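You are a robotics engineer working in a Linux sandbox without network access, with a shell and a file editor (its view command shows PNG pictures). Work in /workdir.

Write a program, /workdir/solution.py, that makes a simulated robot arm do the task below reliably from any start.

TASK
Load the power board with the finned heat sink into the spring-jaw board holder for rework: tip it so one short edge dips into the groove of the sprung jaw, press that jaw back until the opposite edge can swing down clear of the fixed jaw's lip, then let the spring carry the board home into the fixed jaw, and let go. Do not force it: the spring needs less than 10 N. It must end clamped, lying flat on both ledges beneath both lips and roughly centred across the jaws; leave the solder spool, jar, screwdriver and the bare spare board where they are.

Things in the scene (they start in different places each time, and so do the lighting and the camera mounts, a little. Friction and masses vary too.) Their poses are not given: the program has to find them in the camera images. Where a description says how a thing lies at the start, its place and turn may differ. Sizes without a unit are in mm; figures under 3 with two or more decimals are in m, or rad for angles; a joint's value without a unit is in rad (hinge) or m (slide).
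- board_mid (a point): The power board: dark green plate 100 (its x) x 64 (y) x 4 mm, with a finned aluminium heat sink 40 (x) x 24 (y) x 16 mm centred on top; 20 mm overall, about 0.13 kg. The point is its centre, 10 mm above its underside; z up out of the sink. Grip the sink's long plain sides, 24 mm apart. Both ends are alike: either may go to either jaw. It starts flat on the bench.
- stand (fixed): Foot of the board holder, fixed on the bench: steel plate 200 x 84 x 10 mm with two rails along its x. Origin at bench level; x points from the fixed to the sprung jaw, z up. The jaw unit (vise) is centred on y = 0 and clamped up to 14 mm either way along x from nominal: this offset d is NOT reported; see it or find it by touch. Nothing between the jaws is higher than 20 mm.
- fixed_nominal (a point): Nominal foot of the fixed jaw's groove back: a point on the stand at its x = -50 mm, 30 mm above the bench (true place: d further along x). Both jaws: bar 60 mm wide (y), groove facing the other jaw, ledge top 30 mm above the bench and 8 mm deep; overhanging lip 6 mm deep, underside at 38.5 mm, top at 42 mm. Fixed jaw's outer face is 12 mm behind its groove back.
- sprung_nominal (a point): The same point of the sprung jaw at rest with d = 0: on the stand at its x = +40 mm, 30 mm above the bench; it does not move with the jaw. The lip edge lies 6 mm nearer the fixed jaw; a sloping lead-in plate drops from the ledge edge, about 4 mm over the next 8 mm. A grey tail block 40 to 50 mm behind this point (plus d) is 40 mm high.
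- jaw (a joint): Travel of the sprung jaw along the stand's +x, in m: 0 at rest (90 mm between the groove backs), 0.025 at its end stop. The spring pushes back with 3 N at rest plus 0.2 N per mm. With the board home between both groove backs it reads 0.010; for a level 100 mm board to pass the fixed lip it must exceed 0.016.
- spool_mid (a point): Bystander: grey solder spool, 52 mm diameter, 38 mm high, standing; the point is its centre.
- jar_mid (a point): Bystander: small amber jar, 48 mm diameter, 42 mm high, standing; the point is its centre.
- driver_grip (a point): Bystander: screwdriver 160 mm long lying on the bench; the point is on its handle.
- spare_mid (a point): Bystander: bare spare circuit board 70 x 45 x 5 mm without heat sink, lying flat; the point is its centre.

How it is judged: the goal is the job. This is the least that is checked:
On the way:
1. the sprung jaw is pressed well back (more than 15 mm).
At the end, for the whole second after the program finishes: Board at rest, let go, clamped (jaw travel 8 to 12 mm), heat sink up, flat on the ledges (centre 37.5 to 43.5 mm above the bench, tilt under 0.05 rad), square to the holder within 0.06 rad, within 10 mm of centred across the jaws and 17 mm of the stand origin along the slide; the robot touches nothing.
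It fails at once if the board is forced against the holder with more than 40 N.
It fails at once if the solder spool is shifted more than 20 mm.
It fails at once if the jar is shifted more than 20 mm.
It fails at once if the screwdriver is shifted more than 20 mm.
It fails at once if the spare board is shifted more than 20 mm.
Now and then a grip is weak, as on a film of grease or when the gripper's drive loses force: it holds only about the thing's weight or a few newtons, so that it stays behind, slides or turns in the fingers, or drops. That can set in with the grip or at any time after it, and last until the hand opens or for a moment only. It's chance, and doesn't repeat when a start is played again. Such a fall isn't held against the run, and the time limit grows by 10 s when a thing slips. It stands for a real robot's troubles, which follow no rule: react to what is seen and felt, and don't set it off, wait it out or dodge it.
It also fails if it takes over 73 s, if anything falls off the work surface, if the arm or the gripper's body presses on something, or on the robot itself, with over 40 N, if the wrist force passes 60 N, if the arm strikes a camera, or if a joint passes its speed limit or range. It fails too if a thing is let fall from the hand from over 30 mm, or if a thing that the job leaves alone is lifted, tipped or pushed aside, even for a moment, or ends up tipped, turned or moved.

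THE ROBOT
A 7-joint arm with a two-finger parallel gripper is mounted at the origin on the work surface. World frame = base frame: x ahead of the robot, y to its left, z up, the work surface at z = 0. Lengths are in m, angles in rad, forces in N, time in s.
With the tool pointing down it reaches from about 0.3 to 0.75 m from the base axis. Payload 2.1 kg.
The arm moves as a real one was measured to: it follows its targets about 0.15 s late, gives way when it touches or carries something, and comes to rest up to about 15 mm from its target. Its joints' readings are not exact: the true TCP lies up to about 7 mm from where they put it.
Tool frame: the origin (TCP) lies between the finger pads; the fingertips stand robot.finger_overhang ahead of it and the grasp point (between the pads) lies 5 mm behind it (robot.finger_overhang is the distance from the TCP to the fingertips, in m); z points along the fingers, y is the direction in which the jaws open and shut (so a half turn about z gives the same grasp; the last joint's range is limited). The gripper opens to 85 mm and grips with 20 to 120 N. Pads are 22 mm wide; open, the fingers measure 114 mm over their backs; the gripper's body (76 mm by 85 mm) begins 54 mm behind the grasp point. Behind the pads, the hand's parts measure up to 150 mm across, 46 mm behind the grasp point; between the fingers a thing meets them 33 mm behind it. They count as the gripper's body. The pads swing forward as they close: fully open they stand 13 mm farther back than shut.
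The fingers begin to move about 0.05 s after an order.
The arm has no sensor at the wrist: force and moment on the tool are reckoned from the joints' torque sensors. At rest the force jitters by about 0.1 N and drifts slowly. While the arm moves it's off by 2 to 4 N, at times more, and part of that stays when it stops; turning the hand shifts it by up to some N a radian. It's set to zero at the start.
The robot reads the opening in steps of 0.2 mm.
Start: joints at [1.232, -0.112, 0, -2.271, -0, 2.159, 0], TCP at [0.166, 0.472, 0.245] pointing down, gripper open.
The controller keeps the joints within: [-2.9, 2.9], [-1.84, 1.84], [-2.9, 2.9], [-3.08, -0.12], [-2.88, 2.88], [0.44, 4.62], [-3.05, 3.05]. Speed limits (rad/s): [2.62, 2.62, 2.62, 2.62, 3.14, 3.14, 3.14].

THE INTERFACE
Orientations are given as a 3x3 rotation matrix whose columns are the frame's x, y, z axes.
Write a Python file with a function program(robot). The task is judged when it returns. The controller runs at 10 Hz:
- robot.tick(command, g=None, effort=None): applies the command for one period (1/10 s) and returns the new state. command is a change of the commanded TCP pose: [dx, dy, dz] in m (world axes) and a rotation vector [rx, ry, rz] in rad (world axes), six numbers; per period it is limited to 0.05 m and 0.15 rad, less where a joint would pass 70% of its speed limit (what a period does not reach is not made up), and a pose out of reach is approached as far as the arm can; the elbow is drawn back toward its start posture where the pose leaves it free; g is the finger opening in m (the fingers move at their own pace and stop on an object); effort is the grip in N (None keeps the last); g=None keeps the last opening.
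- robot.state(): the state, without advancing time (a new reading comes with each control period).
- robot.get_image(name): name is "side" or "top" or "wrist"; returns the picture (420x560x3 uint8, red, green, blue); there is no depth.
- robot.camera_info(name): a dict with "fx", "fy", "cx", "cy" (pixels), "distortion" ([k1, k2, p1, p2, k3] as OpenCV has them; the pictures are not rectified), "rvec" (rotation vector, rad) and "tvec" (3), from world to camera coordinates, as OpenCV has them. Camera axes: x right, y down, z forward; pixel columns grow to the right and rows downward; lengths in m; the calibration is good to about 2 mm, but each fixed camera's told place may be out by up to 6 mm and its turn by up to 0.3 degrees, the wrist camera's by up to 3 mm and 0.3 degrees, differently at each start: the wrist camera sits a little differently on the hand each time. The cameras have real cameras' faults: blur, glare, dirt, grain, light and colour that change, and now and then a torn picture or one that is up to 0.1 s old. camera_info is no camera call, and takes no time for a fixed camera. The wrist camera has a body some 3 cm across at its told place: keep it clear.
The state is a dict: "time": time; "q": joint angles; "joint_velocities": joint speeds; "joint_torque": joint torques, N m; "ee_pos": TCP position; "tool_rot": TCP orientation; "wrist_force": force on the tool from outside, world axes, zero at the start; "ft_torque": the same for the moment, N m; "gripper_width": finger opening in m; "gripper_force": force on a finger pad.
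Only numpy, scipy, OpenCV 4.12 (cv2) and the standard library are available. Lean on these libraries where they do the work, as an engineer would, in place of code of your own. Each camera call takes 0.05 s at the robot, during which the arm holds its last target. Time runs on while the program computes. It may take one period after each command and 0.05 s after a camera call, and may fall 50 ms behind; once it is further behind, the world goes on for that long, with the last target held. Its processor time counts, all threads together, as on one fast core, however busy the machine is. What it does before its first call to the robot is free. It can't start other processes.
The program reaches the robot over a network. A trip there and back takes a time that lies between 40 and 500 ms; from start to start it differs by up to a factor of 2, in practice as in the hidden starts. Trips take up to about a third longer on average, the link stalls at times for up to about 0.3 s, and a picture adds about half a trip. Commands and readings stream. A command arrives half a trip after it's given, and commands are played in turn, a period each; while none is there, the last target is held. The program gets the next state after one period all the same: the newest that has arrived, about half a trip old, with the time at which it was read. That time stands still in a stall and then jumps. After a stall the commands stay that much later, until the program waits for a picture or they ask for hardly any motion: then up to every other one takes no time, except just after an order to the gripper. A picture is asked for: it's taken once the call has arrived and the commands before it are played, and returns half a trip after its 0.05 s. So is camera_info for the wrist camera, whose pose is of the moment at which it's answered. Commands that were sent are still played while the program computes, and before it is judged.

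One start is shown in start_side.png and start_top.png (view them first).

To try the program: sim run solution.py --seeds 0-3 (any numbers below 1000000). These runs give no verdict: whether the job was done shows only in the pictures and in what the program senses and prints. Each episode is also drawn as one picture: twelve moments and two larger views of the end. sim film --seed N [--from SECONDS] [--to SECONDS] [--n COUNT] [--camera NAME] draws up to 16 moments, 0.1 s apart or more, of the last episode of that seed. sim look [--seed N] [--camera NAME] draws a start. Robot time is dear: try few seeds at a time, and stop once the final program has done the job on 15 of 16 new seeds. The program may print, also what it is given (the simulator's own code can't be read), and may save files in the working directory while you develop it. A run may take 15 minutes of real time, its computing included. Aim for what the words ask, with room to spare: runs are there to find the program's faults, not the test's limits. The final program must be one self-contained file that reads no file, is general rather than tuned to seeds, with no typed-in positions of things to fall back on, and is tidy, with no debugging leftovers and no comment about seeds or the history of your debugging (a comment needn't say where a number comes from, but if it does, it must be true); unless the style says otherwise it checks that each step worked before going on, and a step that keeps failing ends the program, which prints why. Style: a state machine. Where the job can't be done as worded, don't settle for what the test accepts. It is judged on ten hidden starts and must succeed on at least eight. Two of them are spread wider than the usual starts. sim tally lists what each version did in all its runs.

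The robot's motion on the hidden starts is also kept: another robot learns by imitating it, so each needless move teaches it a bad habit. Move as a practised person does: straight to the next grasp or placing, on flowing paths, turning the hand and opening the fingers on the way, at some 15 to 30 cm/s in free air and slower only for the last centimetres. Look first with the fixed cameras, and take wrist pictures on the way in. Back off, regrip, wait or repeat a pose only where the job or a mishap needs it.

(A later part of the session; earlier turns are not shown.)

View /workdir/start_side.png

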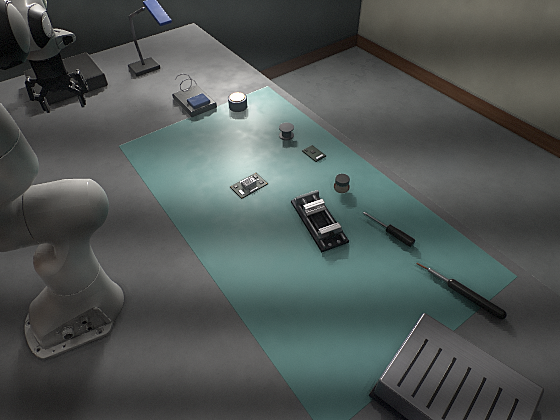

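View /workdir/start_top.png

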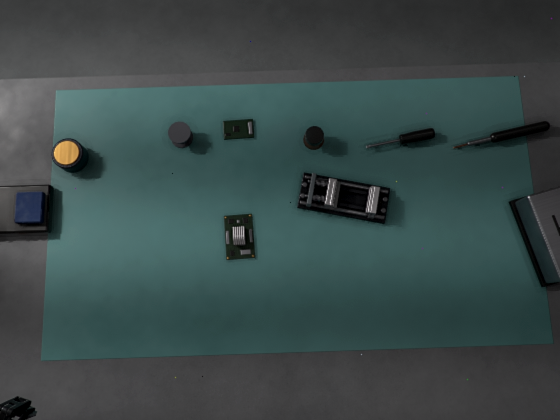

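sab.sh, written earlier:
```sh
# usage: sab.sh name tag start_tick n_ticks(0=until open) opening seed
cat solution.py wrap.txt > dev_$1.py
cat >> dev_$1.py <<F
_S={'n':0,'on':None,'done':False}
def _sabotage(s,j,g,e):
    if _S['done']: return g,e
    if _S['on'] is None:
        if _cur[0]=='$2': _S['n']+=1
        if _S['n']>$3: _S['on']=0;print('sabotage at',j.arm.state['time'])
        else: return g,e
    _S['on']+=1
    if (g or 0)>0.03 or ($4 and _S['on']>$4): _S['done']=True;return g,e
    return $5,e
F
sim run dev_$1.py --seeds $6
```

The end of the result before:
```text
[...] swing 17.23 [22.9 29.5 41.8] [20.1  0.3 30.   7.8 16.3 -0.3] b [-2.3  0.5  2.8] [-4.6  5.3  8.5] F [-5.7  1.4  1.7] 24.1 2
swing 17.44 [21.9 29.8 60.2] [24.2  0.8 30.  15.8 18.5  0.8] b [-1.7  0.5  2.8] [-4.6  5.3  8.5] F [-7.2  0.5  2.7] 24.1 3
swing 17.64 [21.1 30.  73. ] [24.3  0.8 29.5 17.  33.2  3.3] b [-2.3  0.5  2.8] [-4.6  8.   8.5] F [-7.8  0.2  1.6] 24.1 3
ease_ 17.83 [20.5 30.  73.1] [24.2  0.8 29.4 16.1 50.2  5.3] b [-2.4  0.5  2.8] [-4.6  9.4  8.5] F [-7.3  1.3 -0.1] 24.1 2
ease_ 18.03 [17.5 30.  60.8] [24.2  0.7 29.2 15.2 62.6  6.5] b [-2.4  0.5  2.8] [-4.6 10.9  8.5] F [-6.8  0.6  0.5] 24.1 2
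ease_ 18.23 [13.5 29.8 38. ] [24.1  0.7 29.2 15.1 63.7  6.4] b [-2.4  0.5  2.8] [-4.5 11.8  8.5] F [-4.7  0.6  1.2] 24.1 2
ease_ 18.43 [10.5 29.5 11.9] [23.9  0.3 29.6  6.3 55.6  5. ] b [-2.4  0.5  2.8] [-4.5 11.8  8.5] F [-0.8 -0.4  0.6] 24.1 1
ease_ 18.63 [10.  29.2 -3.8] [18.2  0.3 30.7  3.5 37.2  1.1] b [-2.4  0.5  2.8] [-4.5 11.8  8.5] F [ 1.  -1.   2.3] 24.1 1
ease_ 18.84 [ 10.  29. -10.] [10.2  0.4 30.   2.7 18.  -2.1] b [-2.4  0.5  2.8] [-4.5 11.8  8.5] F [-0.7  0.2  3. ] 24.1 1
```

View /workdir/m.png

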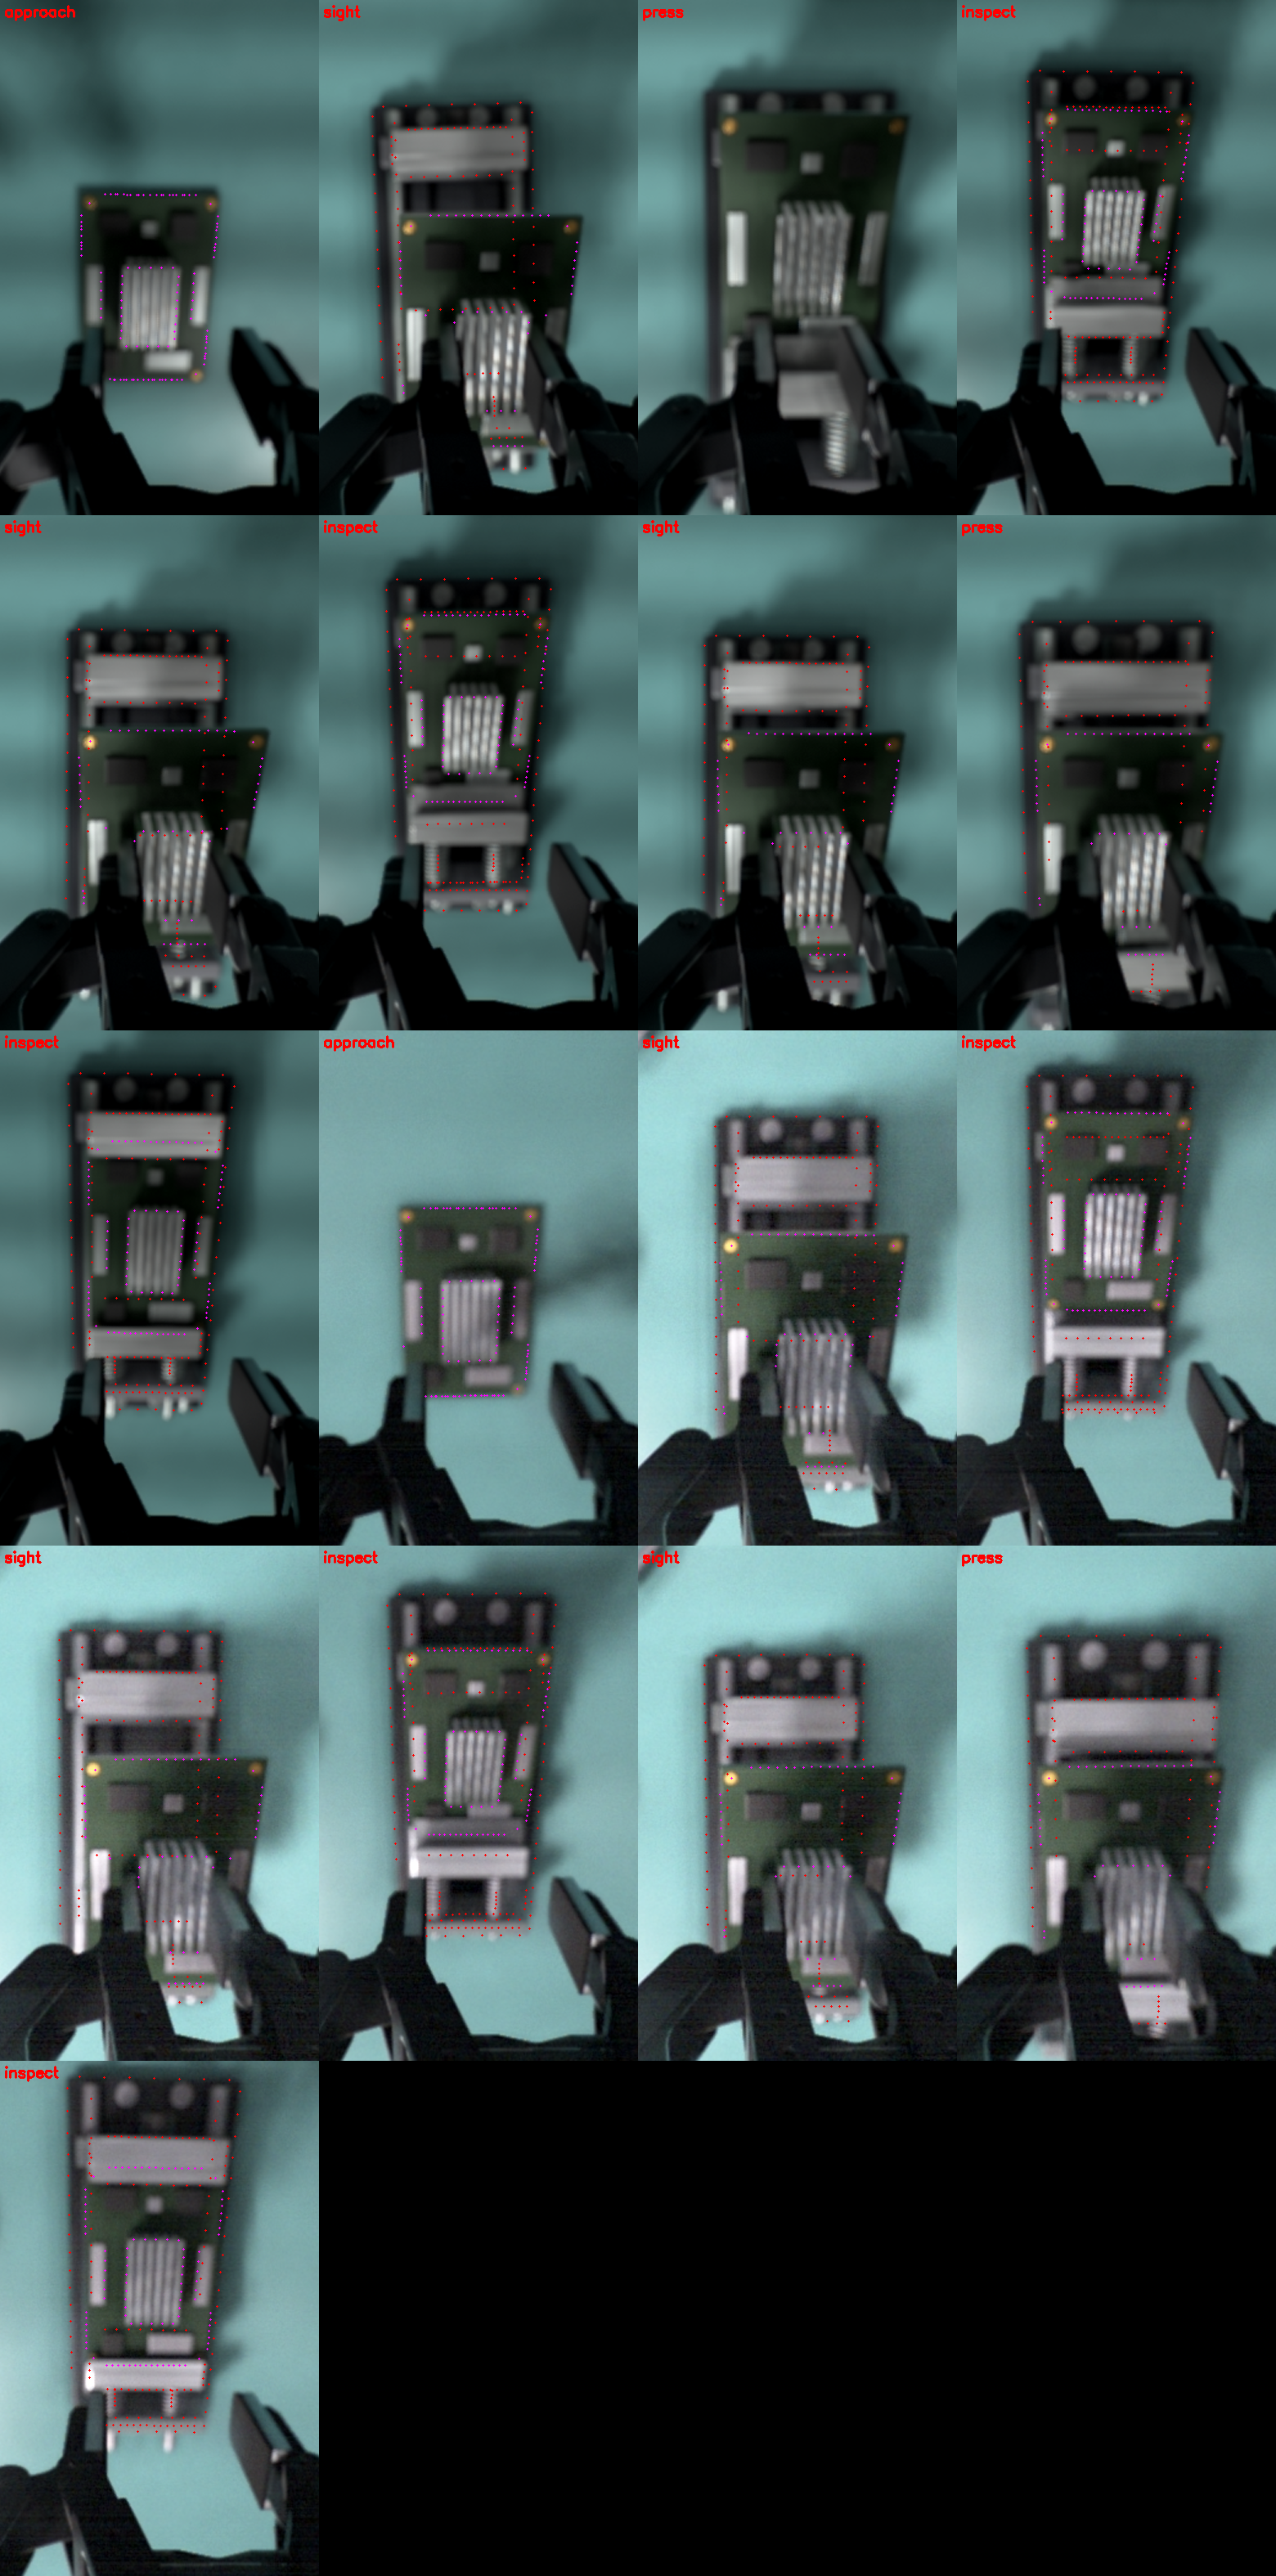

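```bash
cd /workdir && cat -n solution.py
```

```bash
cd /workdir && cat wrap.txt sab.sh sum.py show.py; sim tally; ls
```

```text
     1	"""Loads the power board into the spring-jaw holder.
     2	
     3	The top camera finds the board and the holder; wrist pictures refine both by fitting their edges.
     4	The board is gripped by its heat sink, tipped into the sprung jaw's groove, pressed back, swung
     5	down behind the fixed lip and eased home. Each step is a state of Job, which checks its outcome
     6	and names the next state.
     7	
     8	Frames (all with z up):
     9	  hand    at the TCP, x as the tool's; the wrist camera is on its -x side
    10	  board   middle of the underside, x along the length; its +x edge, the nose, goes to the sprung jaw
    11	  holder  on the bench beneath the groove back of the sprung jaw at rest, axes as the stand's
    12	"""
    13	from collections import Counter, namedtuple
    14	
    15	import cv2
    16	import numpy as np
    17	from numpy.linalg import inv, norm
    18	from scipy.spatial.transform import Rotation
    19	
    20	cv2.setNumThreads(1)
    21	MM = 1e-3
    22	TICK = 0.1
    23	
    24	
    25	# ---------------------------------------------------------------------------------------- poses
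    26	
    27	def pose(x=0.0, y=0.0, z=0.0, yaw=0.0, pitch=0.0, roll=0.0):
    28	    T = np.eye(4)
    29	    T[:3, :3] = Rotation.from_euler("ZYX", [yaw, pitch, roll]).as_matrix()
    30	    T[:3, 3] = x, y, z
    31	    return T
    32	
    33	
    34	def coords(T):
    35	    """The inverse of pose(): x, y, z, yaw, pitch, roll."""
    36	    return np.r_[T[:3, 3], Rotation.from_matrix(T[:3, :3]).as_euler("ZYX")]
    37	
    38	
    39	def rigid(rotvec, position):
    40	    T = np.eye(4)
    41	    T[:3, :3] = cv2.Rodrigues(np.asarray(rotvec, float))[0]
    42	    T[:3, 3] = np.ravel(position)
    43	    return T
    44	
    45	
    46	def gap(A, B):
    47	    """Shift and turn, in world axes, that take pose B to pose A."""
    48	    return np.r_[A[:3, 3] - B[:3, 3], Rotation.from_matrix(A[:3, :3] @ B[:3, :3].T).as_rotvec()]
    49	
    50	
    51	def nudged(T, delta):
    52	    """The pose that lies a gap() of delta from T."""
    53	    moved = rigid(delta[3:], T[:3, 3] + delta[:3])
    54	    moved[:3, :3] = moved[:3, :3] @ T[:3, :3]
    55	    return moved
    56	
    57	
    58	def apply(T, points):
    59	    return points @ T[:3, :3].T + T[:3, 3]
    60	
    61	
    62	def twist(T):
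    63	    """Yaw of a pose away from the direction base-to-pose: about what the last joint has to turn."""
    64	    return (coords(T)[3] - np.arctan2(T[1, 3], T[0, 3]) + np.pi) % (2 * np.pi) - np.pi
    65	
    66	
    67	def unwound(T):
    68	    """coords(), with the yaw counted the way round that the last joint can reach it."""
    69	    c = coords(T)
    70	    c[3] = np.arctan2(c[1], c[0]) + twist(T)
    71	    return c
    72	
    73	
    74	FLIP = pose(roll=np.pi)     # between the tool frame and the hand frame
    75	HALF_TURN = pose(yaw=np.pi)
    76	NOSE, TAIL = pose(50 * MM), pose(-50 * MM)
    77	GRIP = pose(z=-22 * MM)     # the board in the hand: the fingertips stay a little above its plate
    78	
    79	
    80	# ------------------------------------------------------------------ what the things look like
    81	
    82	LIGHT, YELLOW, TEAL = 0, 1, 2   # picture channels: circuit boards stand out in YELLOW, the mat in TEAL
    83	VISE, PLATE, JAW = 0, 1, 2      # the part of the holder that a mark moves with
    84	EDGE_NOISE = 1.2                # pixels
    85	CELL = 4 * MM                   # grid of the plan views that are searched
    86	YAWS = np.radians(np.arange(0, 180, 7.5))
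    87	
    88	
    89	def marks(a, b, count, normal, channel=LIGHT, width=0.0, drop=0.0, part=VISE, weight=1.0):
    90	    """Marks from a to b (mm): an edge that is darker toward `normal`, or a bright stripe of some
    91	    width. `drop` lowers an edge where the face beneath it is in view and looks the same."""
    92	    rows = np.zeros(count, [("p", float, 3), ("n", float, 3), ("channel", int), ("width", float),
    93	                            ("drop", float), ("part", int), ("weight", float)])
    94	    rows["p"], rows["n"] = np.linspace(a, b, count) * MM, (*normal, 0)
    95	    rows["channel"], rows["width"], rows["drop"] = channel, width * MM, drop * MM
    96	    rows["part"], rows["weight"] = part, weight
    97	    return rows
    98	
    99	
   100	def spot(centre, **kind):
   101	    return np.concatenate([marks(centre, centre, 2, normal, **kind) for normal in ((1, 0), (0, 1))])
   102	
   103	
   104	def board_marks(on_mat):
   105	    """The plate's outline, its four gold corner pads, the heat sink and the two grey strips beside it."""
   106	    rows = []
   107	    for s in (-1, 1):
   108	        end = (50 * s, -21, 4), (50 * s, 21, 4)
   109	        rows += [marks(*end, 15, (s, 0), YELLOW, drop=2),
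   110	                 marks((-16, 12.7 * s, 20), (16, 12.7 * s, 20), 9, (0, s), weight=0.3),
   111	                 marks((20 * s, -10, 20), (20 * s, 10, 20), 5, (s, 0), weight=0.3),
   112	                 marks((-12, 22.7 * s, 6), (12, 22.7 * s, 6), 6, (0, -s), weight=0.3)]
   113	        if on_mat:
   114	            rows.append(marks(*end, 9, (-s, 0), drop=4, weight=0.25))
   115	        for t in (-1, 1):
   116	            side = (20 * t, 32 * s, 4), (40 * t, 32 * s, 4)
   117	            rows += [marks(*side, 7, (0, s), YELLOW, drop=2), spot((46 * t, 28 * s, 4), channel=YELLOW, width=6)]
   118	            if on_mat:
   119	                rows.append(marks(*side, 5, (0, -s), drop=4, weight=0.25))
   120	    return np.concatenate(rows)
   121	
   122	
   123	def holder_marks():
   124	    rows = [marks((-102, -22, 42), (-102, 22, 42), 16, (-1, 0)),                            # fixed jaw
   125	            marks((-82, -22, 30), (-82, 22, 30), 8, (1, 0), weight=0.2),
   126	            marks((-16, -22, 26), (-16, 22, 26), 8, (-1, 0), part=JAW, weight=0.4),         # sprung jaw
   127	            marks((12, -24, 42), (12, 24, 42), 14, (1, 0), part=JAW),
   128	            marks((40, -28, 40), (40, 28, 40), 10, (-1, 0), weight=0.1),                    # tail block
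   129	            marks((45, -28, 40), (45, 28, 40), 16, (1, 0), width=10, weight=0.5)]
   130	    for s in (-1, 1):
   131	        rows += [marks((-99, 30 * s, 42), (-87, 30 * s, 42), 4, (0, s), weight=0.5),        # jaw ends
   132	                 marks((-3, 30 * s, 42), (9, 30 * s, 42), 4, (0, s), part=JAW, weight=0.5),
   133	                 marks((28, 16 * s, 31), (38, 16 * s, 31), 5, (0, 1), width=10, weight=0.05),  # springs
   134	                 marks((-116, 30 * s, 16), (-20, 30 * s, 16), 12, (0, 1), width=7, part=PLATE, weight=0.3)]  # rails
   135	        for channel in (LIGHT, TEAL):                                                       # foot plate
   136	            plate = dict(channel=channel, drop=10, part=PLATE, weight=0.6)
   137	            rows += [marks((-121, 42 * s, 10), (69, 42 * s, 10), 20, (0, -s), **plate),
   138	                     marks((100 * s - 26, -36, 10), (100 * s - 26, 36, 10), 7, (-s, 0), **plate)]
   139	    return np.concatenate(rows)
   140	
   141	
   142	def stencils(model):
   143	    """The edges among the marks as plan views of the gradients they cause, at each of YAWS:
   144	    {(channel, height): array by yaw, gradient axis, row, column}."""
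   145	    edges = model[model["width"] == 0]
   146	    middle = (edges["p"].min(0) + edges["p"].max(0)) / 2
   147	    heights = np.where(edges["p"][:, 2] > 15 * MM, edges["p"][:, 2], edges["p"][:, 2].min())
   148	    n = int(norm(edges["p"] - middle, axis=1).max() / CELL) + 1
   149	    plans = {key: np.zeros((len(YAWS), 2, 2 * n + 1, 2 * n + 1), np.float32) for key in zip(edges["channel"], heights)}
   150	    for i, yaw in enumerate(YAWS):
   151	        turn = pose(yaw=yaw)[:2, :3]
   152	        for edge, height in zip(edges, heights):
   153	            col, row = np.rint(turn @ (edge["p"] - middle) / CELL).astype(int) + n
   154	            plans[edge["channel"], height][i, :, row, col] -= turn @ edge["n"]
   155	    return plans
   156	
   157	
   158	BOARD, BOARD_ON_MAT, HOLDER = board_marks(False), board_marks(True), holder_marks()
   159	BOARD_PLAN, BOARD_ON_MAT_PLAN = stencils(BOARD), stencils(BOARD_ON_MAT)
   160	PLATE_PLAN = stencils(HOLDER[HOLDER["channel"] == TEAL])
   161	
   162	
   163	def boxes(T, *spans):
   164	    """Boxes (x0, x1, y0, y1, z0, z1 in mm, in the frame T) that hide what lies behind them."""
   165	    return [(inv(T), np.sort(np.reshape(span, (3, 2))).T * MM) for span in spans]
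   166	
   167	
   168	def sink_boxes(T):
   169	    return boxes(T, (-21, 21, -13, 13, 4, 19))
   170	
   171	
   172	def board_boxes(T):
   173	    return boxes(T, (-52, 52, -34, 34, 0, 4)) + sink_boxes(T)
   174	
   175	
   176	def jaw_boxes(T, travel):
   177	    x = travel / MM
   178	    return boxes(T, (-102, -84, -30, 30, 38.5, 41.5), (x - 6, x + 12, -30, 30, 38.5, 41.5), (40, 50, -36, 36, 10, 39.5))
   179	
   180	
   181	def hand_boxes(hand, opening):
   182	    y = opening / MM / 2
   183	    tip = -15 + 13 * (y / 42.5) ** 2
   184	    spans = [(-19, 19, -45, 45, 67, 140)]
   185	    for s in (-1, 1):
   186	        spans += [(-12, 12, s * (y - 1), s * (y + 15), tip, tip + 45),
   187	                  (-19, 19, s * (y - 3), s * (y + 42), tip + 54, tip + 90)]
   188	    return boxes(hand, *spans)
   189	
   190	
   191	# --------------------------------------------------------------------------------------- seeing
   192	
   193	Fit = namedtuple("Fit", "T offset travel found")  # pose, vise offset, jaw travel, share of the marks found
   194	
   195	
   196	class View:
   197	    """One picture from a camera at the pose `eye`, undistorted and split into channels."""
   198	
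   199	    def __init__(self, rgb, info, eye, hiders=()):
   200	        K = np.array([[info["fx"], 0, info["cx"]], [0, info["fy"], info["cy"]], [0, 0, 1]])
   201	        self.focal, self.P, self.eye, self.hiders = K[0, 0], K @ inv(eye)[:3], eye[:3, 3], list(hiders)
   202	        if np.any(info["distortion"]):
   203	            rgb = cv2.undistort(rgb, K, np.asarray(info["distortion"]))
   204	        red, green, blue = cv2.split(cv2.GaussianBlur(rgb.astype(np.float32), (0, 0), 0.7))
   205	        r, g, b = red[::6, ::6], green[::6, ::6], blue[::6, ::6] + 1
   206	        mat = (g > 1.1 * r) & (g < 250)
   207	        balance = float(np.median(g[mat] / b[mat])) if mat.sum() > 50 else 1.0
   208	        self.channels = [(red + green + blue) / 3, green - balance * blue, green - red]
   209	        self.grain = [0.3 + 0.5 * np.median(np.abs(c[::5, 3::5] - c[::5, :-3:5])) for c in self.channels]
   210	
   211	    def project(self, points):
   212	        h = points @ self.P[:, :3].T + self.P[:, 3]
   213	        return h[:, :2] / h[:, 2:]
   214	
   215	    def visible(self, points, hiders):
   216	        uv = self.project(points)
   217	        seen = np.all((uv > 6) & (uv < np.array(self.channels[0].shape[::-1]) - 7), axis=1)
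   218	        for to_box, span in self.hiders + hiders:
   219	            start = apply(to_box, self.eye)
   220	            t = (span[:, None] - start) / (apply(to_box, points) - start + 1e-12)
   221	            enter, leave = t.min(0).max(1), t.max(0).min(1)
   222	            seen &= ~((enter < leave) & (enter < 0.998) & (leave > 0))
   223	        return seen
   224	
   225	    def search(self, plans, centre, half_size, z, count):
   226	        """The best level poses at height z, round a centre, of a thing given by its stencils."""
   227	        corner = np.asarray(centre[:2]) - half_size
   228	        size = tuple((2 * np.asarray(half_size) / CELL).astype(int))
   229	        scores = np.zeros((len(YAWS), *size[::-1]), np.float32)
   230	        for (c, height), kernels in plans.items():
   231	            to_picture = self.P @ [[CELL, 0, corner[0]], [0, CELL, corner[1]], [0, 0, z + height], [0, 0, 1]]
   232	            smooth = cv2.GaussianBlur(self.channels[c], (0, 0), 0.4 * self.focal * CELL / (self.eye[2] - z))
   233	            plan = cv2.warpPerspective(smooth, to_picture, size, flags=cv2.INTER_LINEAR | cv2.WARP_INVERSE_MAP,
   234	                                       borderMode=cv2.BORDER_REPLICATE)
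   235	            slopes = cv2.Sobel(plan, -1, 1, 0) / 8, cv2.Sobel(plan, -1, 0, 1) / 8
   236	            strength = np.hypot(*slopes) + (6.0 if c == LIGHT else 2.0)
   237	            for score, pair in zip(scores, kernels):
   238	                for slope, kernel in zip(slopes, pair):
   239	                    score += cv2.filter2D(slope / strength, -1, kernel, borderType=cv2.BORDER_CONSTANT)
   240	        poses = []
   241	        for _ in range(count):
   242	            i, row, col = np.unravel_index(scores.argmax(), scores.shape)
   243	            poses.append(pose(*(corner + CELL * np.array([col, row])), z, YAWS[i]))
   244	            scores[np.arange(i - 3, i + 4) % len(YAWS), max(row - 3, 0):row + 4, max(col - 3, 0):col + 4] = -np.inf
   245	        return poses
   246	
   247	    def responses(self, model, uv, normal, scale, reach):
   248	        """How well each mark matches the picture at each pixel step along its normal, from -1 to 1."""
   249	        taps, steps = np.arange(-10, 11), np.arange(-reach - 10, reach + 11)
   250	        stripe = model["width"][:, None] > 0
   251	        u = taps / np.where(stripe, np.clip(0.35 * model["width"] * scale, 1.0, 5.0)[:, None], 1.3)
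   252	        kernels = np.where(stripe, 1 - u * u, -u) * np.exp(-u * u / 2)
   253	        kernels -= kernels.mean(1, keepdims=True)
   254	        kernels /= np.abs(kernels).sum(1, keepdims=True)
   255	        along = np.where(stripe, 0.6, 1.5) * normal[:, ::-1] * (1, -1)
   256	        match = np.zeros((len(model), 2 * reach + 1))
   257	        for c in set(model["channel"]):
   258	            rows = model["channel"] == c
   259	            line = uv[rows, None] + steps[:, None] * normal[rows, None]
   260	            profiles = sum(cv2.remap(self.channels[c], (line + side * along[rows, None]).astype(np.float32), None,
   261	                                     cv2.INTER_LINEAR, borderMode=cv2.BORDER_REPLICATE) for side in (-1, 0, 1)) / 3
   262	            windows = np.lib.stride_tricks.sliding_window_view(profiles, len(taps), axis=1)
   263	            raw = np.einsum("nsk,nk->ns", windows, kernels[rows])
   264	            match[rows] = raw / (np.abs(raw) + max(np.median(raw.max(1)), 6 * self.grain[c]))
   265	        return match
   266	
   267	    def fit(self, model, guess, spread, hiders=lambda T, travel: [], offset=0.0, travel=0.0):
   268	        """Fits a thing's marks to the picture. `spread` tells how far the guess may be out: along (mm) and
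   269	        about (mrad) the thing's own x, y, z and, for the holder, in vise offset and jaw travel (mm).
   270	        A last unknown is how many pixels bright areas bleed into dark ones."""
   271	        spread = np.r_[np.r_[spread, 1e-3, 1e-3][:8] * 1e-3, 0.8]
< truncated lines 272-613 >
...ound < GOOD_FIT:
   614	            return False
   615	        tail = inv(hand) @ seen.T @ TAIL
   616	        x, _, z, _, pitch, _ = coords(inv(self.grip @ TAIL) @ tail)
   617	        self.slipped |= abs(x) > 8 * MM or abs(z) > 8 * MM or abs(pitch) > (0.1 if self.grip_known else 0.2)
   618	        self.grip = tail @ pose(pitch=beyond_noise(pitch, 0.05 if self.grip_known else 0.03) - pitch) @ inv(TAIL)
   619	        return True
   620	
   621	    def rest_nose_on_ledge(self):
   622	        """The nose lies on the ledge: where it seems not to, the board's pitch or the holder's height is out."""
   623	        noise = 0.03 if self.grip_known and not self.slipped else 0.01
   624	        pitch = beyond_noise((self.held(NOSE)[2] - LEDGE) / 0.1, noise)
   625	        self.grip = self.grip @ TAIL @ pose(pitch=pitch) @ inv(TAIL)
   626	        self.holder = self.holder @ pose(z=self.held(NOSE)[2] - LEDGE)
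   627	
   628	    def see_holder(self, view, board, spread, travel=0.0):
   629	        hiders = board_boxes(board)
   630	        return view.fit(HOLDER, self.holder, spread, lambda T, t: hiders + jaw_boxes(T, t), self.offset, travel)
   631	
   632	    def see_loose_board(self, view):
   633	        """Finds the board, lying anyhow on the bench or the holder; names the state that picks it up, if any."""
   634	        reach = 0.12 + 0.05 * self.fruitless_searches
   635	        seen = best_of(view.fit(BOARD, T, (6, 6, 10, 200, 200, 100), self.hiders_of_board)
   636	                       for height in (0, 18 * MM, 34 * MM)
   637	                       for T in view.search(BOARD_PLAN, self.board[:3, 3], (reach, reach), self.holder[2, 3] + height, 2))
   638	        seen = best_of([view.fit(BOARD, seen.T, (5, 5, 8, 100, 100, 60), self.hiders_of_board), seen])
   639	        if seen.found < GOOD_FIT or seen.T[2, 2] < np.cos(0.7) or not -10 * MM < seen.T[2, 3] < 60 * MM:
   640	            return None
   641	        self.board, self.fruitless_searches = seen.T, 0
   642	        self.on_bench = seen.T[2, 3] - self.holder[2, 3] < 6 * MM and seen.T[2, 2] > np.cos(0.12)
   643	        if self.on_bench:
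   644	            self.board = pose(*coords(seen.T)[:4])
   645	        x, y, z, yaw, _, _ = coords(inv(self.grasp_pose()) @ self.arm.hand)
   646	        return self.grasp if np.hypot(x, y) < 50 * MM and z < 80 * MM and abs(yaw) < 0.3 else self.approach
   647	
   648	    # ---- the states
   649	
   650	    def locate(self):
   651	        """Finds the board and the holder with the top camera."""
   652	        info = self.robot.camera_info("top")
   653	        view = View(self.robot.get_image("top"), info, inv(rigid(info["rvec"], info["tvec"])))
   654	        board, holder = find_board(view), find_holder(view)
   655	        if min(board.found, holder.found) < GOOD_FIT:
   656	            raise Mishap(self.locate, "the top camera does not show both the board and the holder")
   657	        self.board, self.holder, self.offset = board.T, holder.T, holder.offset
   658	        return self.approach
   659	
   660	    def approach(self):
   661	        """Moves above the board and measures it with the wrist camera."""
   662	        arm = self.arm
   663	        arm.opening = OPEN
   664	        arm.go(self.grasp_pose() @ pose(z=50 * MM), 0.6)
   665	        view = arm.look()
   666	        if self.on_bench:
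   667	            seen = view.fit(BOARD_ON_MAT, self.board, (9, 9, 4, 6, 6, 60), self.hiders_of_board)
   668	        else:
   669	            seen = view.fit(BOARD, self.board, (6, 6, 6, 100, 100, 60), self.hiders_of_board)
   670	        if seen.found < GOOD_FIT:
   671	            raise Mishap(self.search, "the board is not where it was seen")
   672	        if self.visits[self.approach] == 1:  # the top camera's error is much the same at the holder
   673	            self.holder = pose(*(seen.T - self.board)[:3, 3]) @ self.holder
   674	        self.board = seen.T
   675	        return self.grasp
   676	
   677	    def grasp(self):
   678	        """Comes down over the heat sink and closes on it."""
   679	        arm, goal = self.arm, self.grasp_pose()
   680	        arm.go(goal @ pose(z=(inv(goal) @ arm.goal)[2, 3]), 0.4, blend=0.75)
   681	        arm.go(goal, 0.8)
   682	        if not arm.until(lambda: np.all(np.abs(coords(inv(goal) @ arm.hand)[:3]) < 7 * MM), 2.0):
   683	            raise Mishap(self.search, "the hand did not get down to the heat sink")
   684	        arm.opening, arm.slack, arm.tare = 0.0, STILL, arm.state["wrist_force"]
   685	        arm.until(lambda: arm.state["gripper_width"] < 25 * MM, 1.2)
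   686	        if not 18 * MM < arm.state["gripper_width"] < 27 * MM:
   687	            raise Mishap(self.search, "the fingers did not close on the heat sink")
   688	        x, _, z, _, pitch, _ = coords(inv(arm.hand) @ self.board)
   689	        self.grip, self.slipped = pose(x, 0, z, pitch=pitch), False  # the pads square and centre the board
   690	        self.grip_known = self.on_bench
   691	        if self.on_bench:
   692	            return self.carry
   693	        arm.watch = self.watch_contact
   694	        x, _, z = self.held(NOSE)[:3]
   695	        in_groove = self.travel > 4 * MM and abs(x - self.travel) < 3.5 * MM and abs(z - LEDGE) < 5 * MM
   696	        return self.press if in_groove else self.extract
   697	
   698	    def extract(self):
   699	        """Takes a board that lies on the holder out from beneath the lips, gently."""
   700	        arm = self.arm
   701	        x, y, z, yaw, pitch, roll = self.held(NOSE)
   702	        tail_x, _, tail_z = self.held(TAIL)[:3]
   703	
   704	        def shift(x, pitch, duration, push=0.0):
   705	            arm.go(self.holder @ pose(x, y, z, yaw, pitch, roll) @ inv(self.grip @ NOSE), duration, push=(push, 0))
   706	
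   707	        if abs(y) < 50 * MM and abs(yaw) < 0.6 and -30 * MM < x < 35 * MM:
   708	            if self.travel > 4 * MM:                            # wedged between the jaws: tail out first
   709	                arm.slack = ON_LEDGE
   710	                shift(PRESSED, pitch, 0.9, spring(PRESSED))
   711	                arm.until(lambda: self.held(NOSE)[0] > CLEAR, 1.0)
   712	                shift(PRESSED, (LIP_TOP + 7 * MM - z) / 0.1, 0.9, spring(PRESSED))
   713	                arm.slack, tail_z = STILL, LIP_TOP
   714	            if z < 38 * MM and tail_z > 36 * MM:                # nose down: back out over the fixed lip
   715	                shift(min(x, -21 * MM), np.arctan2(LIP_TOP + 3 * MM - z, 63 * MM), 1.1)
   716	            elif tail_z < 38 * MM and -94 * MM < tail_x < -79 * MM:  # tail down: forward from the fixed lip
   717	                shift(x - 77 * MM - tail_x, pitch, 0.6)
   718	        arm.go(pose(z=15 * MM) @ arm.goal, 0.9)
   719	        return self.carry
   720	
   721	    def carry(self):
   722	        """Lifts the board and carries it, tipped, to where the camera sees the fixed jaw behind it."""
   723	        arm = self.arm
   724	        arm.watch = self.watch_grip
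   725	        arm.go(pose(z=max(87 * MM - arm.goal[2, 3], 15 * MM)) @ arm.goal, 0.7, blend=0.6)
   726	        arm.slack = FREE
   727	        arm.go(self.nose_at(28 * MM, 60 * MM, TIPPED), 1.2)
   728	        return self.sight
   729	
   730	    def sight(self):
   731	        """Measures the holder and the board in the hand from one picture."""
   732	        arm = self.arm
   733	        view = arm.look()
   734	        self.watch_grip()
   735	        board_seen = self.see_board_in_hand(view)
   736	        seen = best_of(self.see_holder(view, arm.hand @ self.grip, (reach, reach, 2.5, 4, 4, 25, 4))
   737	                       for reach in (7, 14)[:self.visits[self.sight]])
   738	        if seen.found < GOOD_FIT or not (board_seen or self.visits[self.sight] > 1):
   739	            raise Mishap(self.sight, "the picture does not show both the holder and the board in the hand")
   740	        self.holder, self.offset, self.travel = seen.T, seen.offset, 0.0
   741	        arm.tare, arm.watch = arm.state["wrist_force"], self.watch_contact
   742	        return self.dip
   743	
   744	    def dip(self):
   745	        """Lowers the nose in front of the sprung lip and onto the lead-in."""
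   746	        arm = self.arm
   747	        arm.go(self.nose_at(-12.5 * MM, 60 * MM, TIPPED), 0.8, blend=0.5)
   748	        arm.go(self.nose_at(-12.5 * MM, LEDGE + 1 * MM, TIPPED), 0.8, blend=0.25)
   749	        arm.slack = ON_LEDGE
   750	        arm.go(self.nose_at(-4 * MM, self.ledge, TIPPED), 0.6, blend=0.2, push=(0, REST))
   751	        if not arm.until(lambda: self.held(NOSE)[2] < 35 * MM, 1.0):
   752	            raise Mishap(self.set_down, "the nose did not get down to the groove")
   753	        if self.slipped or arm.state["gripper_force"] < 0.6 * GRIP_FORCE:
   754	            raise Mishap(self.set_down, "the grip has given way and would not hold against the spring")
   755	        return self.press
   756	
   757	    def press(self):
   758	        """Presses the sprung jaw back and sees that the tail is clear of the fixed lip."""
   759	        arm = self.arm
   760	        arm.slack = ON_LEDGE
   761	        x, _, _, _, pitch, _ = self.held(NOSE)
   762	        if self.held(TAIL)[2] > LIP_TOP - 3 * MM and x < 15 * MM:
   763	            arm.go(self.nose_at(max(x, 0), self.ledge, TIPPED - 0.02), 0.4, blend=0.5, push=(spring(0), REST))
   764	            pitch = 0.19
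   765	        arm.go(self.nose_at(PRESSED, self.ledge, pitch), 1.0, push=(spring(PRESSED), REST))
   766	        arm.until(lambda: self.held(NOSE)[0] > PRESSED - 7 * MM, 1.5)
   767	        view = arm.look()
   768	        self.watch_grip()
   769	        if self.spring_force() < 2.5:
   770	            raise Mishap(self.release, "the spring is not felt")
   771	        self.see_board_in_hand(view)
   772	        seen = self.see_holder(view, arm.hand @ self.grip, (4, 3, 1.5, 3, 3, 10, 2), PRESSED)
   773	        if seen.found > GOOD_FIT:
   774	            self.holder = seen.T
   775	        x, _, z = self.held(NOSE)[:3]
   776	        if self.slipped and (x < CLEAR or self.spring_force() < spring(HOME)):
   777	            raise Mishap(self.set_down, "the board slid in the fingers")
   778	        if z > 37 * MM:
   779	            raise Mishap(self.set_down, "the nose is not in the groove")
   780	        self.rest_nose_on_ledge()
   781	        pitch = self.held(NOSE)[4]
   782	        if x < CLEAR:
   783	            arm.go(self.nose_at(PRESSED, LEDGE, pitch), 0.4, push=(spring(PRESSED), REST))
   784	            if not arm.until(lambda: self.held(NOSE)[0] > CLEAR, 1.5):
   785	                raise Mishap(self.set_down, "the jaw does not go back far enough")
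   786	        return self.swing
   787	
   788	    def swing(self):
   789	        """Swings the tail down about the nose, to the height of the fixed groove."""
   790	        arm = self.arm
   791	        pitch = 0.075 if self.visits[self.ease_home] % 2 else 0.055  # higher, if the tail caught on the ledge before
   792	        arm.go(self.nose_at(PRESSED, LEDGE, pitch), 0.9, push=(spring(PRESSED), REST))
   793	        if not arm.until(lambda: self.held(TAIL)[2] < LIP_TOP - 1.5 * MM, 1.2):
   794	            raise Mishap(self.press, "the tail did not pass the fixed lip")
   795	        return self.ease_home
   796	
   797	    def ease_home(self):
   798	        """Yields to the spring until the tail is in the fixed groove, and seats the board on both ledges."""
   799	        arm = self.arm
   800	        arm.slack = YIELDING
   801	        arm.go(self.nose_at(HOME, LEDGE, 0.03), 0.8, blend=0.6, push=(spring(HOME), REST))
   802	        arm.go(self.nose_at(HOME, LEDGE - 1 * MM, -0.01), 0.8, push=(0, REST))
   803	        if not arm.until(lambda: self.held(NOSE)[0] < HOME + 4 * MM and self.held(TAIL)[2] < LEDGE + 4 * MM, 1.0):
   804	            raise Mishap(self.press, "the tail did not enter the fixed groove")
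   805	        for _ in range(6):
   806	            if arm.force[2] > 2.5:
   807	                break
   808	            arm.go(pose(z=-0.7 * MM) @ arm.goal, TICK, push=(0, REST))
   809	        return self.release
   810	
   811	    def set_down(self):
   812	        """Lets the spring relax and rests the board on the holder, to grip it afresh."""
   813	        arm = self.arm
   814	        arm.watch, arm.slack = None, YIELDING
   815	        x, _, z, _, pitch, _ = self.held(NOSE)
   816	        if self.held(TAIL)[2] > LIP_TOP:
   817	            x, z = min(x, -2 * MM), np.clip(z, LEDGE, LIP_TOP)
   818	            pitch = (LIP_TOP + 1 * MM - z) / (x + 84 * MM)
   819	        arm.go(self.nose_at(x, z, pitch), 0.8)
   820	        return self.release
   821	
   822	    def release(self):
   823	        """Opens the fingers."""
   824	        arm = self.arm
   825	        self.board = arm.hand @ self.grip
   826	        arm.watch, arm.slack, arm.opening = None, STILL, OPEN
   827	        arm.go(arm.goal, 0.3)
   828	        if not arm.until(lambda: arm.state["gripper_width"] > 27 * MM, 1.5):
   829	            raise Mishap(self.release, "the fingers do not open")
   830	        return self.inspect
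   831	
   832	    def inspect(self):
   833	        """Draws back and sees whether the jaw stands at its clamping travel, with the board centred in the grooves."""
   834	        view = self.look_from(self.holder @ pose(-15 * MM, 0, 115 * MM))
   835	        seated = pose(HOME, 0, LEDGE) @ TAIL
   836	        holder = best_of(self.see_holder(view, self.holder @ seated, (4, 4, 2, 3, 3, 10, 2, 4), travel)
   837	                         for travel in (0, HOME, CLEAR))
   838	        if holder.found < GOOD_FIT:
   839	            raise Mishap(self.inspect, "the holder cannot be made out")
   840	        self.holder, self.travel = holder.T, max(holder.travel, 0)
   841	        board = view.fit(BOARD, self.holder @ seated, (1, 5, 1.5, 5, 10, 30), self.hiders_of_board)
   842	        _, y, z, yaw, _, _ = coords(inv(self.holder) @ board.T)
   843	        if (abs(self.travel - HOME) < 3 * MM and board.found > GOOD_FIT
   844	                and abs(y) < 8 * MM and abs(z - LEDGE) < 5 * MM and abs(yaw) < 0.05):
   845	            return None
   846	        raise Mishap(self.see_loose_board(view) or self.search, "the board is not seated in the holder")
   847	
   848	    def search(self):
   849	        """Opens the hand and looks for the board from above where it was last known to be, higher each time."""
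   850	        above = pose(*self.board[:2, 3], 0.14 + 0.06 * self.fruitless_searches, self.arm.ref[3]) @ pose(30 * MM)
   851	        state = self.see_loose_board(self.look_from(above))
   852	        if not state:
   853	            self.fruitless_searches += 1
   854	            raise Mishap(self.search, "the board is nowhere to be seen with its heat sink up")
   855	        return state
   856	
   857	
   858	def program(robot):
   859	    Job(robot).run()
```

```text

# ======== development logging
import pickle, os, time as _t
_LOG={'ticks':[],'pics':[],'fits':[],'ev':[]}
_cur=['']
class _Rec:
    def __init__(s,r): s.r=r;s.job=None;s.n=0
    def __getattr__(s,k): return getattr(s.r,k)
    def tick(s,c,g=None,e=None):
        j=s.job;a=j.arm
        g,e=_sabotage(s,j,g,e)
        st=s.r.tick(c,g,e)
        _LOG['ticks'].append(dict(s=st,ref=a.ref.copy(),bias=a.bias.copy(),sent=a.sent.copy(),H=j.holder,G=j.grip,tag=_cur[0],tare=a.tare));return st
    def get_image(s,n):
        im=s.r.get_image(n);_LOG['pics'].append(dict(im=im,name=n,s=s.r.state(),tag=_cur[0],info=s.r.camera_info(n) if n!='wrist' else s.job.arm.lens,mount=s.job.arm.mount,H=s.job.holder,G=s.job.grip,B=s.job.board,offset=s.job.offset));return im
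def _sabotage(s,j,g,e): return g,e
_fit=View.fit
def _f(self,model,guess,spread,*a,**k):
    r=_fit(self,model,guess,spread,*a,**k);_LOG['fits'].append(dict(pic=len(_LOG['pics'])-1,model='HOLDER' if model is HOLDER else 'BOARD' if model is BOARD else 'BOARD_ON_MAT',guess=guess,spread=spread,r=tuple(r)));return r
View.fit=_f
def _w(n):
    f=getattr(Job,n)
    def g(self):
        _cur[0]=n;_LOG['ev'].append((n,round(self.arm.state['time'],1)));return f(self)
    g.__name__=n;setattr(Job,n,g)
for _n in 'locate approach grasp extract carry sight dip press swing ease_home set_down release inspect search'.split(): _w(_n)
def program(robot):
    r=_Rec(robot);r.job=Job(r)
    try: r.job.run()
    finally:
        k=0
        while os.path.exists(f'd/r{k}.pkl'): k+=1
        print('log',k,'lag',r.job.arm.lag,' '.join(f'{a}@{b}' for a,b in _LOG['ev']))
        pickle.dump(_LOG,open(f'd/r{k}.pkl','wb'))
# usage: sab.sh name tag start_tick n_ticks(0=until open) opening seed
cat solution.py wrap.txt > dev_$1.py
cat >> dev_$1.py <<F
_S={'n':0,'on':None,'done':False}
def _sabotage(s,j,g,e):
    if _S['done']: return g,e
    if _S['on'] is None:
        if _cur[0]=='$2': _S['n']+=1
        if _S['n']>$3: _S['on']=0;print('sabotage at',j.arm.state['time'])
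        else: return g,e
    _S['on']+=1
    if (g or 0)>0.03 or ($4 and _S['on']>$4): _S['done']=True;return g,e
    return $5,e
F
sim run dev_$1.py --seeds $6
from show import *
for k in sys.argv[1:]:
    L=pickle.load(open(f'd/r{k}.pkl','rb'));T=L['ticks'];o=f'log {k}:'
    def nose(t,e=NOSE): return coords(inv(t['H'])@hand(t['s'])@t['G']@e)*1e3
    def F(t): return t['H'][:3,:3].T@(t['s']['wrist_force']-t['tare'])
    last={t['tag']:t for t in T}
    g=last['grasp'];print(o,'grasp err',coords(inv(pose(*g['ref'][:6]))@hand(g['s']))*1e3,'G',coords(last['swing']['G'])*1e3 if 'swing' in last else '', 'minGF',round(min([t['s']['gripper_force'] for t in T if t['tag'] in('carry','dip','press','swing','ease_home')][3:])))
    for n in('dip','press','swing','ease_home'):
        if n in last: print('    ',n.ljust(9),nose(last[n]),'tail',nose(last[n],TAIL)[[0,2]],'F',F(last[n]),'maxF',round(max(norm(F(t)) for t in T if t['tag']==n),1))
    r=[t for t in T if t['tag']=='release']
    if r: t=[t for t in r if t['s']['gripper_width']<.023][-1:] or r[:1];print('     release  ',nose(t[0]),'tail',nose(t[0],TAIL)[[0,2]],'F',F(t[0]))
    print('     found',' '.join(f"{L['pics'][f['pic']]['tag'][:3]}{f['model'][0]}{f['r'][3]:.2f}" for f in L['fits'] if f['pic']>0)[:300],'travel',[round(f['r'][2]*1e3,1) for f in L['fits'] if f['model']=='HOLDER'][-2],'board',(coords(inv(L['fits'][-1]['guess'])@L['fits'][-1]['r'][0])*1e3)[1:4])
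import pickle,sys,numpy as np,cv2
import solution as S
from solution import *
np.set_printoptions(precision=1,suppress=True,linewidth=220)
def hand(s):
    T=np.eye(4);T[:3,:3]=s['tool_rot'];T[:3,3]=s['ee_pos'];return T@FLIP
def mkview(p):
    if p['name']!='wrist': return View(p['im'],p['info'],inv(rigid(p['info']['rvec'],p['info']['tvec'])))
    h=hand(p['s']);return View(p['im'],p['info'],h@p['mount'],hand_boxes(h,p['s']['gripper_width']))
def draw(p,fits,sc=1.5):
    v=mkview(p);i=p['info'];K=np.array([[i['fx'],0,i['cx']],[0,i['fy'],i['cy']],[0,0,1]])
    im=cv2.resize(cv2.undistort(p['im'],K,i['distortion'])[:,:,::-1],None,fx=sc,fy=sc,interpolation=cv2.INTER_CUBIC)
    for name,(T,off,tr,fd) in fits:
        m=getattr(S,name);P=apply(T,m['p']+np.outer(-off*(m['part']==PLATE)+tr*(m['part']==JAW),(1,0,0)))
        for u in v.project(P[v.visible(P,[])]): cv2.circle(im,tuple(np.rint((u+.5)*sc-.5).astype(int)),1,(0,0,255) if name=='HOLDER' else (255,0,255),-1)
    im=im[:,int(190*sc):int(450*sc)].copy();cv2.putText(im,p['tag'],(5,20),0,.6,(0,0,255),2);return im
def grid(ims,n):
    ims=list(ims)+[ims[0]*0]*(-len(ims)%n);return np.vstack([np.hstack(ims[i:i+n]) for i in range(0,len(ims),n)])
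if __name__=='__main__':
  ims=[]
  for k in sys.argv[2:]:
    L=pickle.load(open(f'd/r{k}.pkl','rb'));print('== log',k)
    if 't' in sys.argv[1]:
      for t in L['ticks'][::1 if 'T' in sys.argv[1] else 2]:
        s=t['s'];h=hand(s);r=pose(*t['ref'][:6]);H=t['H']
        if t['tag'] in('approach','grasp','carry','search'): print(t['tag'][:5],round(s['time'],2),t['ref'][:3]*1e3,'err',coords(inv(r)@h)*1e3,'b',t['bias']*1e3,s['wrist_force'],round(s['gripper_width']*1e3,1),round(s['gripper_force']))
        else: print(t['tag'][:5],round(s['time'],2),(coords(inv(H)@r@t['G']@NOSE)*1e3)[[0,2,4]],coords(inv(H)@h@t['G']@NOSE)*1e3,'b',H[:3,:3].T@t['bias'][:3]*1e3,H[:3,:3].T@t['bias'][3:]*1e3,'F',H[:3,:3].T@(s['wrist_force']-t['tare']),round(s['gripper_width']*1e3,1),round(s['gripper_force']))
    for i,p in enumerate(L['pics']):
        F=[f for f in L['fits'] if f['pic']==i];h=hand(p['s'])
        sp=norm(jacobians(p['s']['q'],h[:3,3])[0][:3]@p['s']['joint_velocities'])
        for f in F:
            if 'f' in sys.argv[1]:print(' ',p['tag'],f['model'],'v',round(sp*1e3),'d',coords(inv(f['guess'])@f['r'][0])*1e3,np.array(f['r'][1:3])*1e3,round(f['r'][3],2),*(('inhand',coords(inv(h)@f['r'][0])*1e3) if f['model']!='HOLDER' and p['name']=='wrist' else ()))
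        if p['name']=='wrist':
            best={}
            for f in F:
                if f['model'] not in best or f['r'][3]>best[f['model']][3]-.03: best[f['model']]=f['r']
            ims.append(draw(p,best.items(),1.5 if len(sys.argv)<6 else 1))
  cv2.imwrite('m.png',grid(ims,4 if len(sys.argv)<6 else 8))
versions 1-1: 2 runs
version 2, p1.py: 1 runs, on seeds 0; peak wrist force 1 N, highest fall 0 mm, largest shift of a thing to be left alone 0 mm
version 3, p2.py: 1 runs, on seeds 0; peak wrist force 13 N, highest fall 0 mm, largest shift of a thing to be left alone 0 mm
version 4, dev.py: 1 runs, on seeds 0; peak wrist force 8 N, highest fall 0 mm, largest shift of a thing to be left alone 0 mm
version 5, dev.py: 4 runs, on seeds 1-4; peak wrist force 34 N, highest fall 1 mm, largest shift of a thing to be left alone 0 mm
version 6, dev.py: 5 runs, on seeds 2,5-7,11; peak wrist force 15 N, highest fall 0 mm, largest shift of a thing to be left alone 0 mm
version 7, dev_A.py: 1 runs, on seeds 8; peak wrist force 7 N, highest fall 0 mm, largest shift of a thing to be left alone 0 mm
version 8, dev_B.py: 1 runs, on seeds 9; peak wrist force 8 N, highest fall 20 mm, largest shift of a thing to be left alone 0 mm
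version 9, dev_C.py: 1 runs, on seeds 10; peak wrist force 9 N, highest fall 11 mm, largest shift of a thing to be left alone 0 mm
version 10, dev_D.py: 1 runs, on seeds 12; peak wrist force 20 N, highest fall 0 mm, largest shift of a thing to be left alone 0 mm
version 11, dev_D.py: 1 runs, on seeds 12; peak wrist force 8 N, highest fall 0 mm, largest shift of a thing to be left alone 0 mm
version 12, dev_E.py: 1 runs, on seeds 13; peak wrist force 7 N, highest fall 0 mm, largest shift of a thing to be left alone 0 mm
version 13, dev_F.py: 1 runs, on seeds 14; peak wrist force 8 N, highest fall 1 mm, largest shift of a thing to be left alone 0 mm
The program as it stands hasn't run.
c.py
d
dbg.py
dev.py
dev_A.py
dev_B.py
dev_C.py
dev_D.py
dev_E.py
dev_F.py
id.py
id2.py
id3.py
kin.py
m.png
m2.png
p0.py
p1.py
p2.py
pics
r.py
sab.sh
show.py
solution.py
start_side.png
start_top.png
sum.py
t1.py
t2.py
t3.py
t4.py
v2.py
vis.py
wrap.txt
z.png
```

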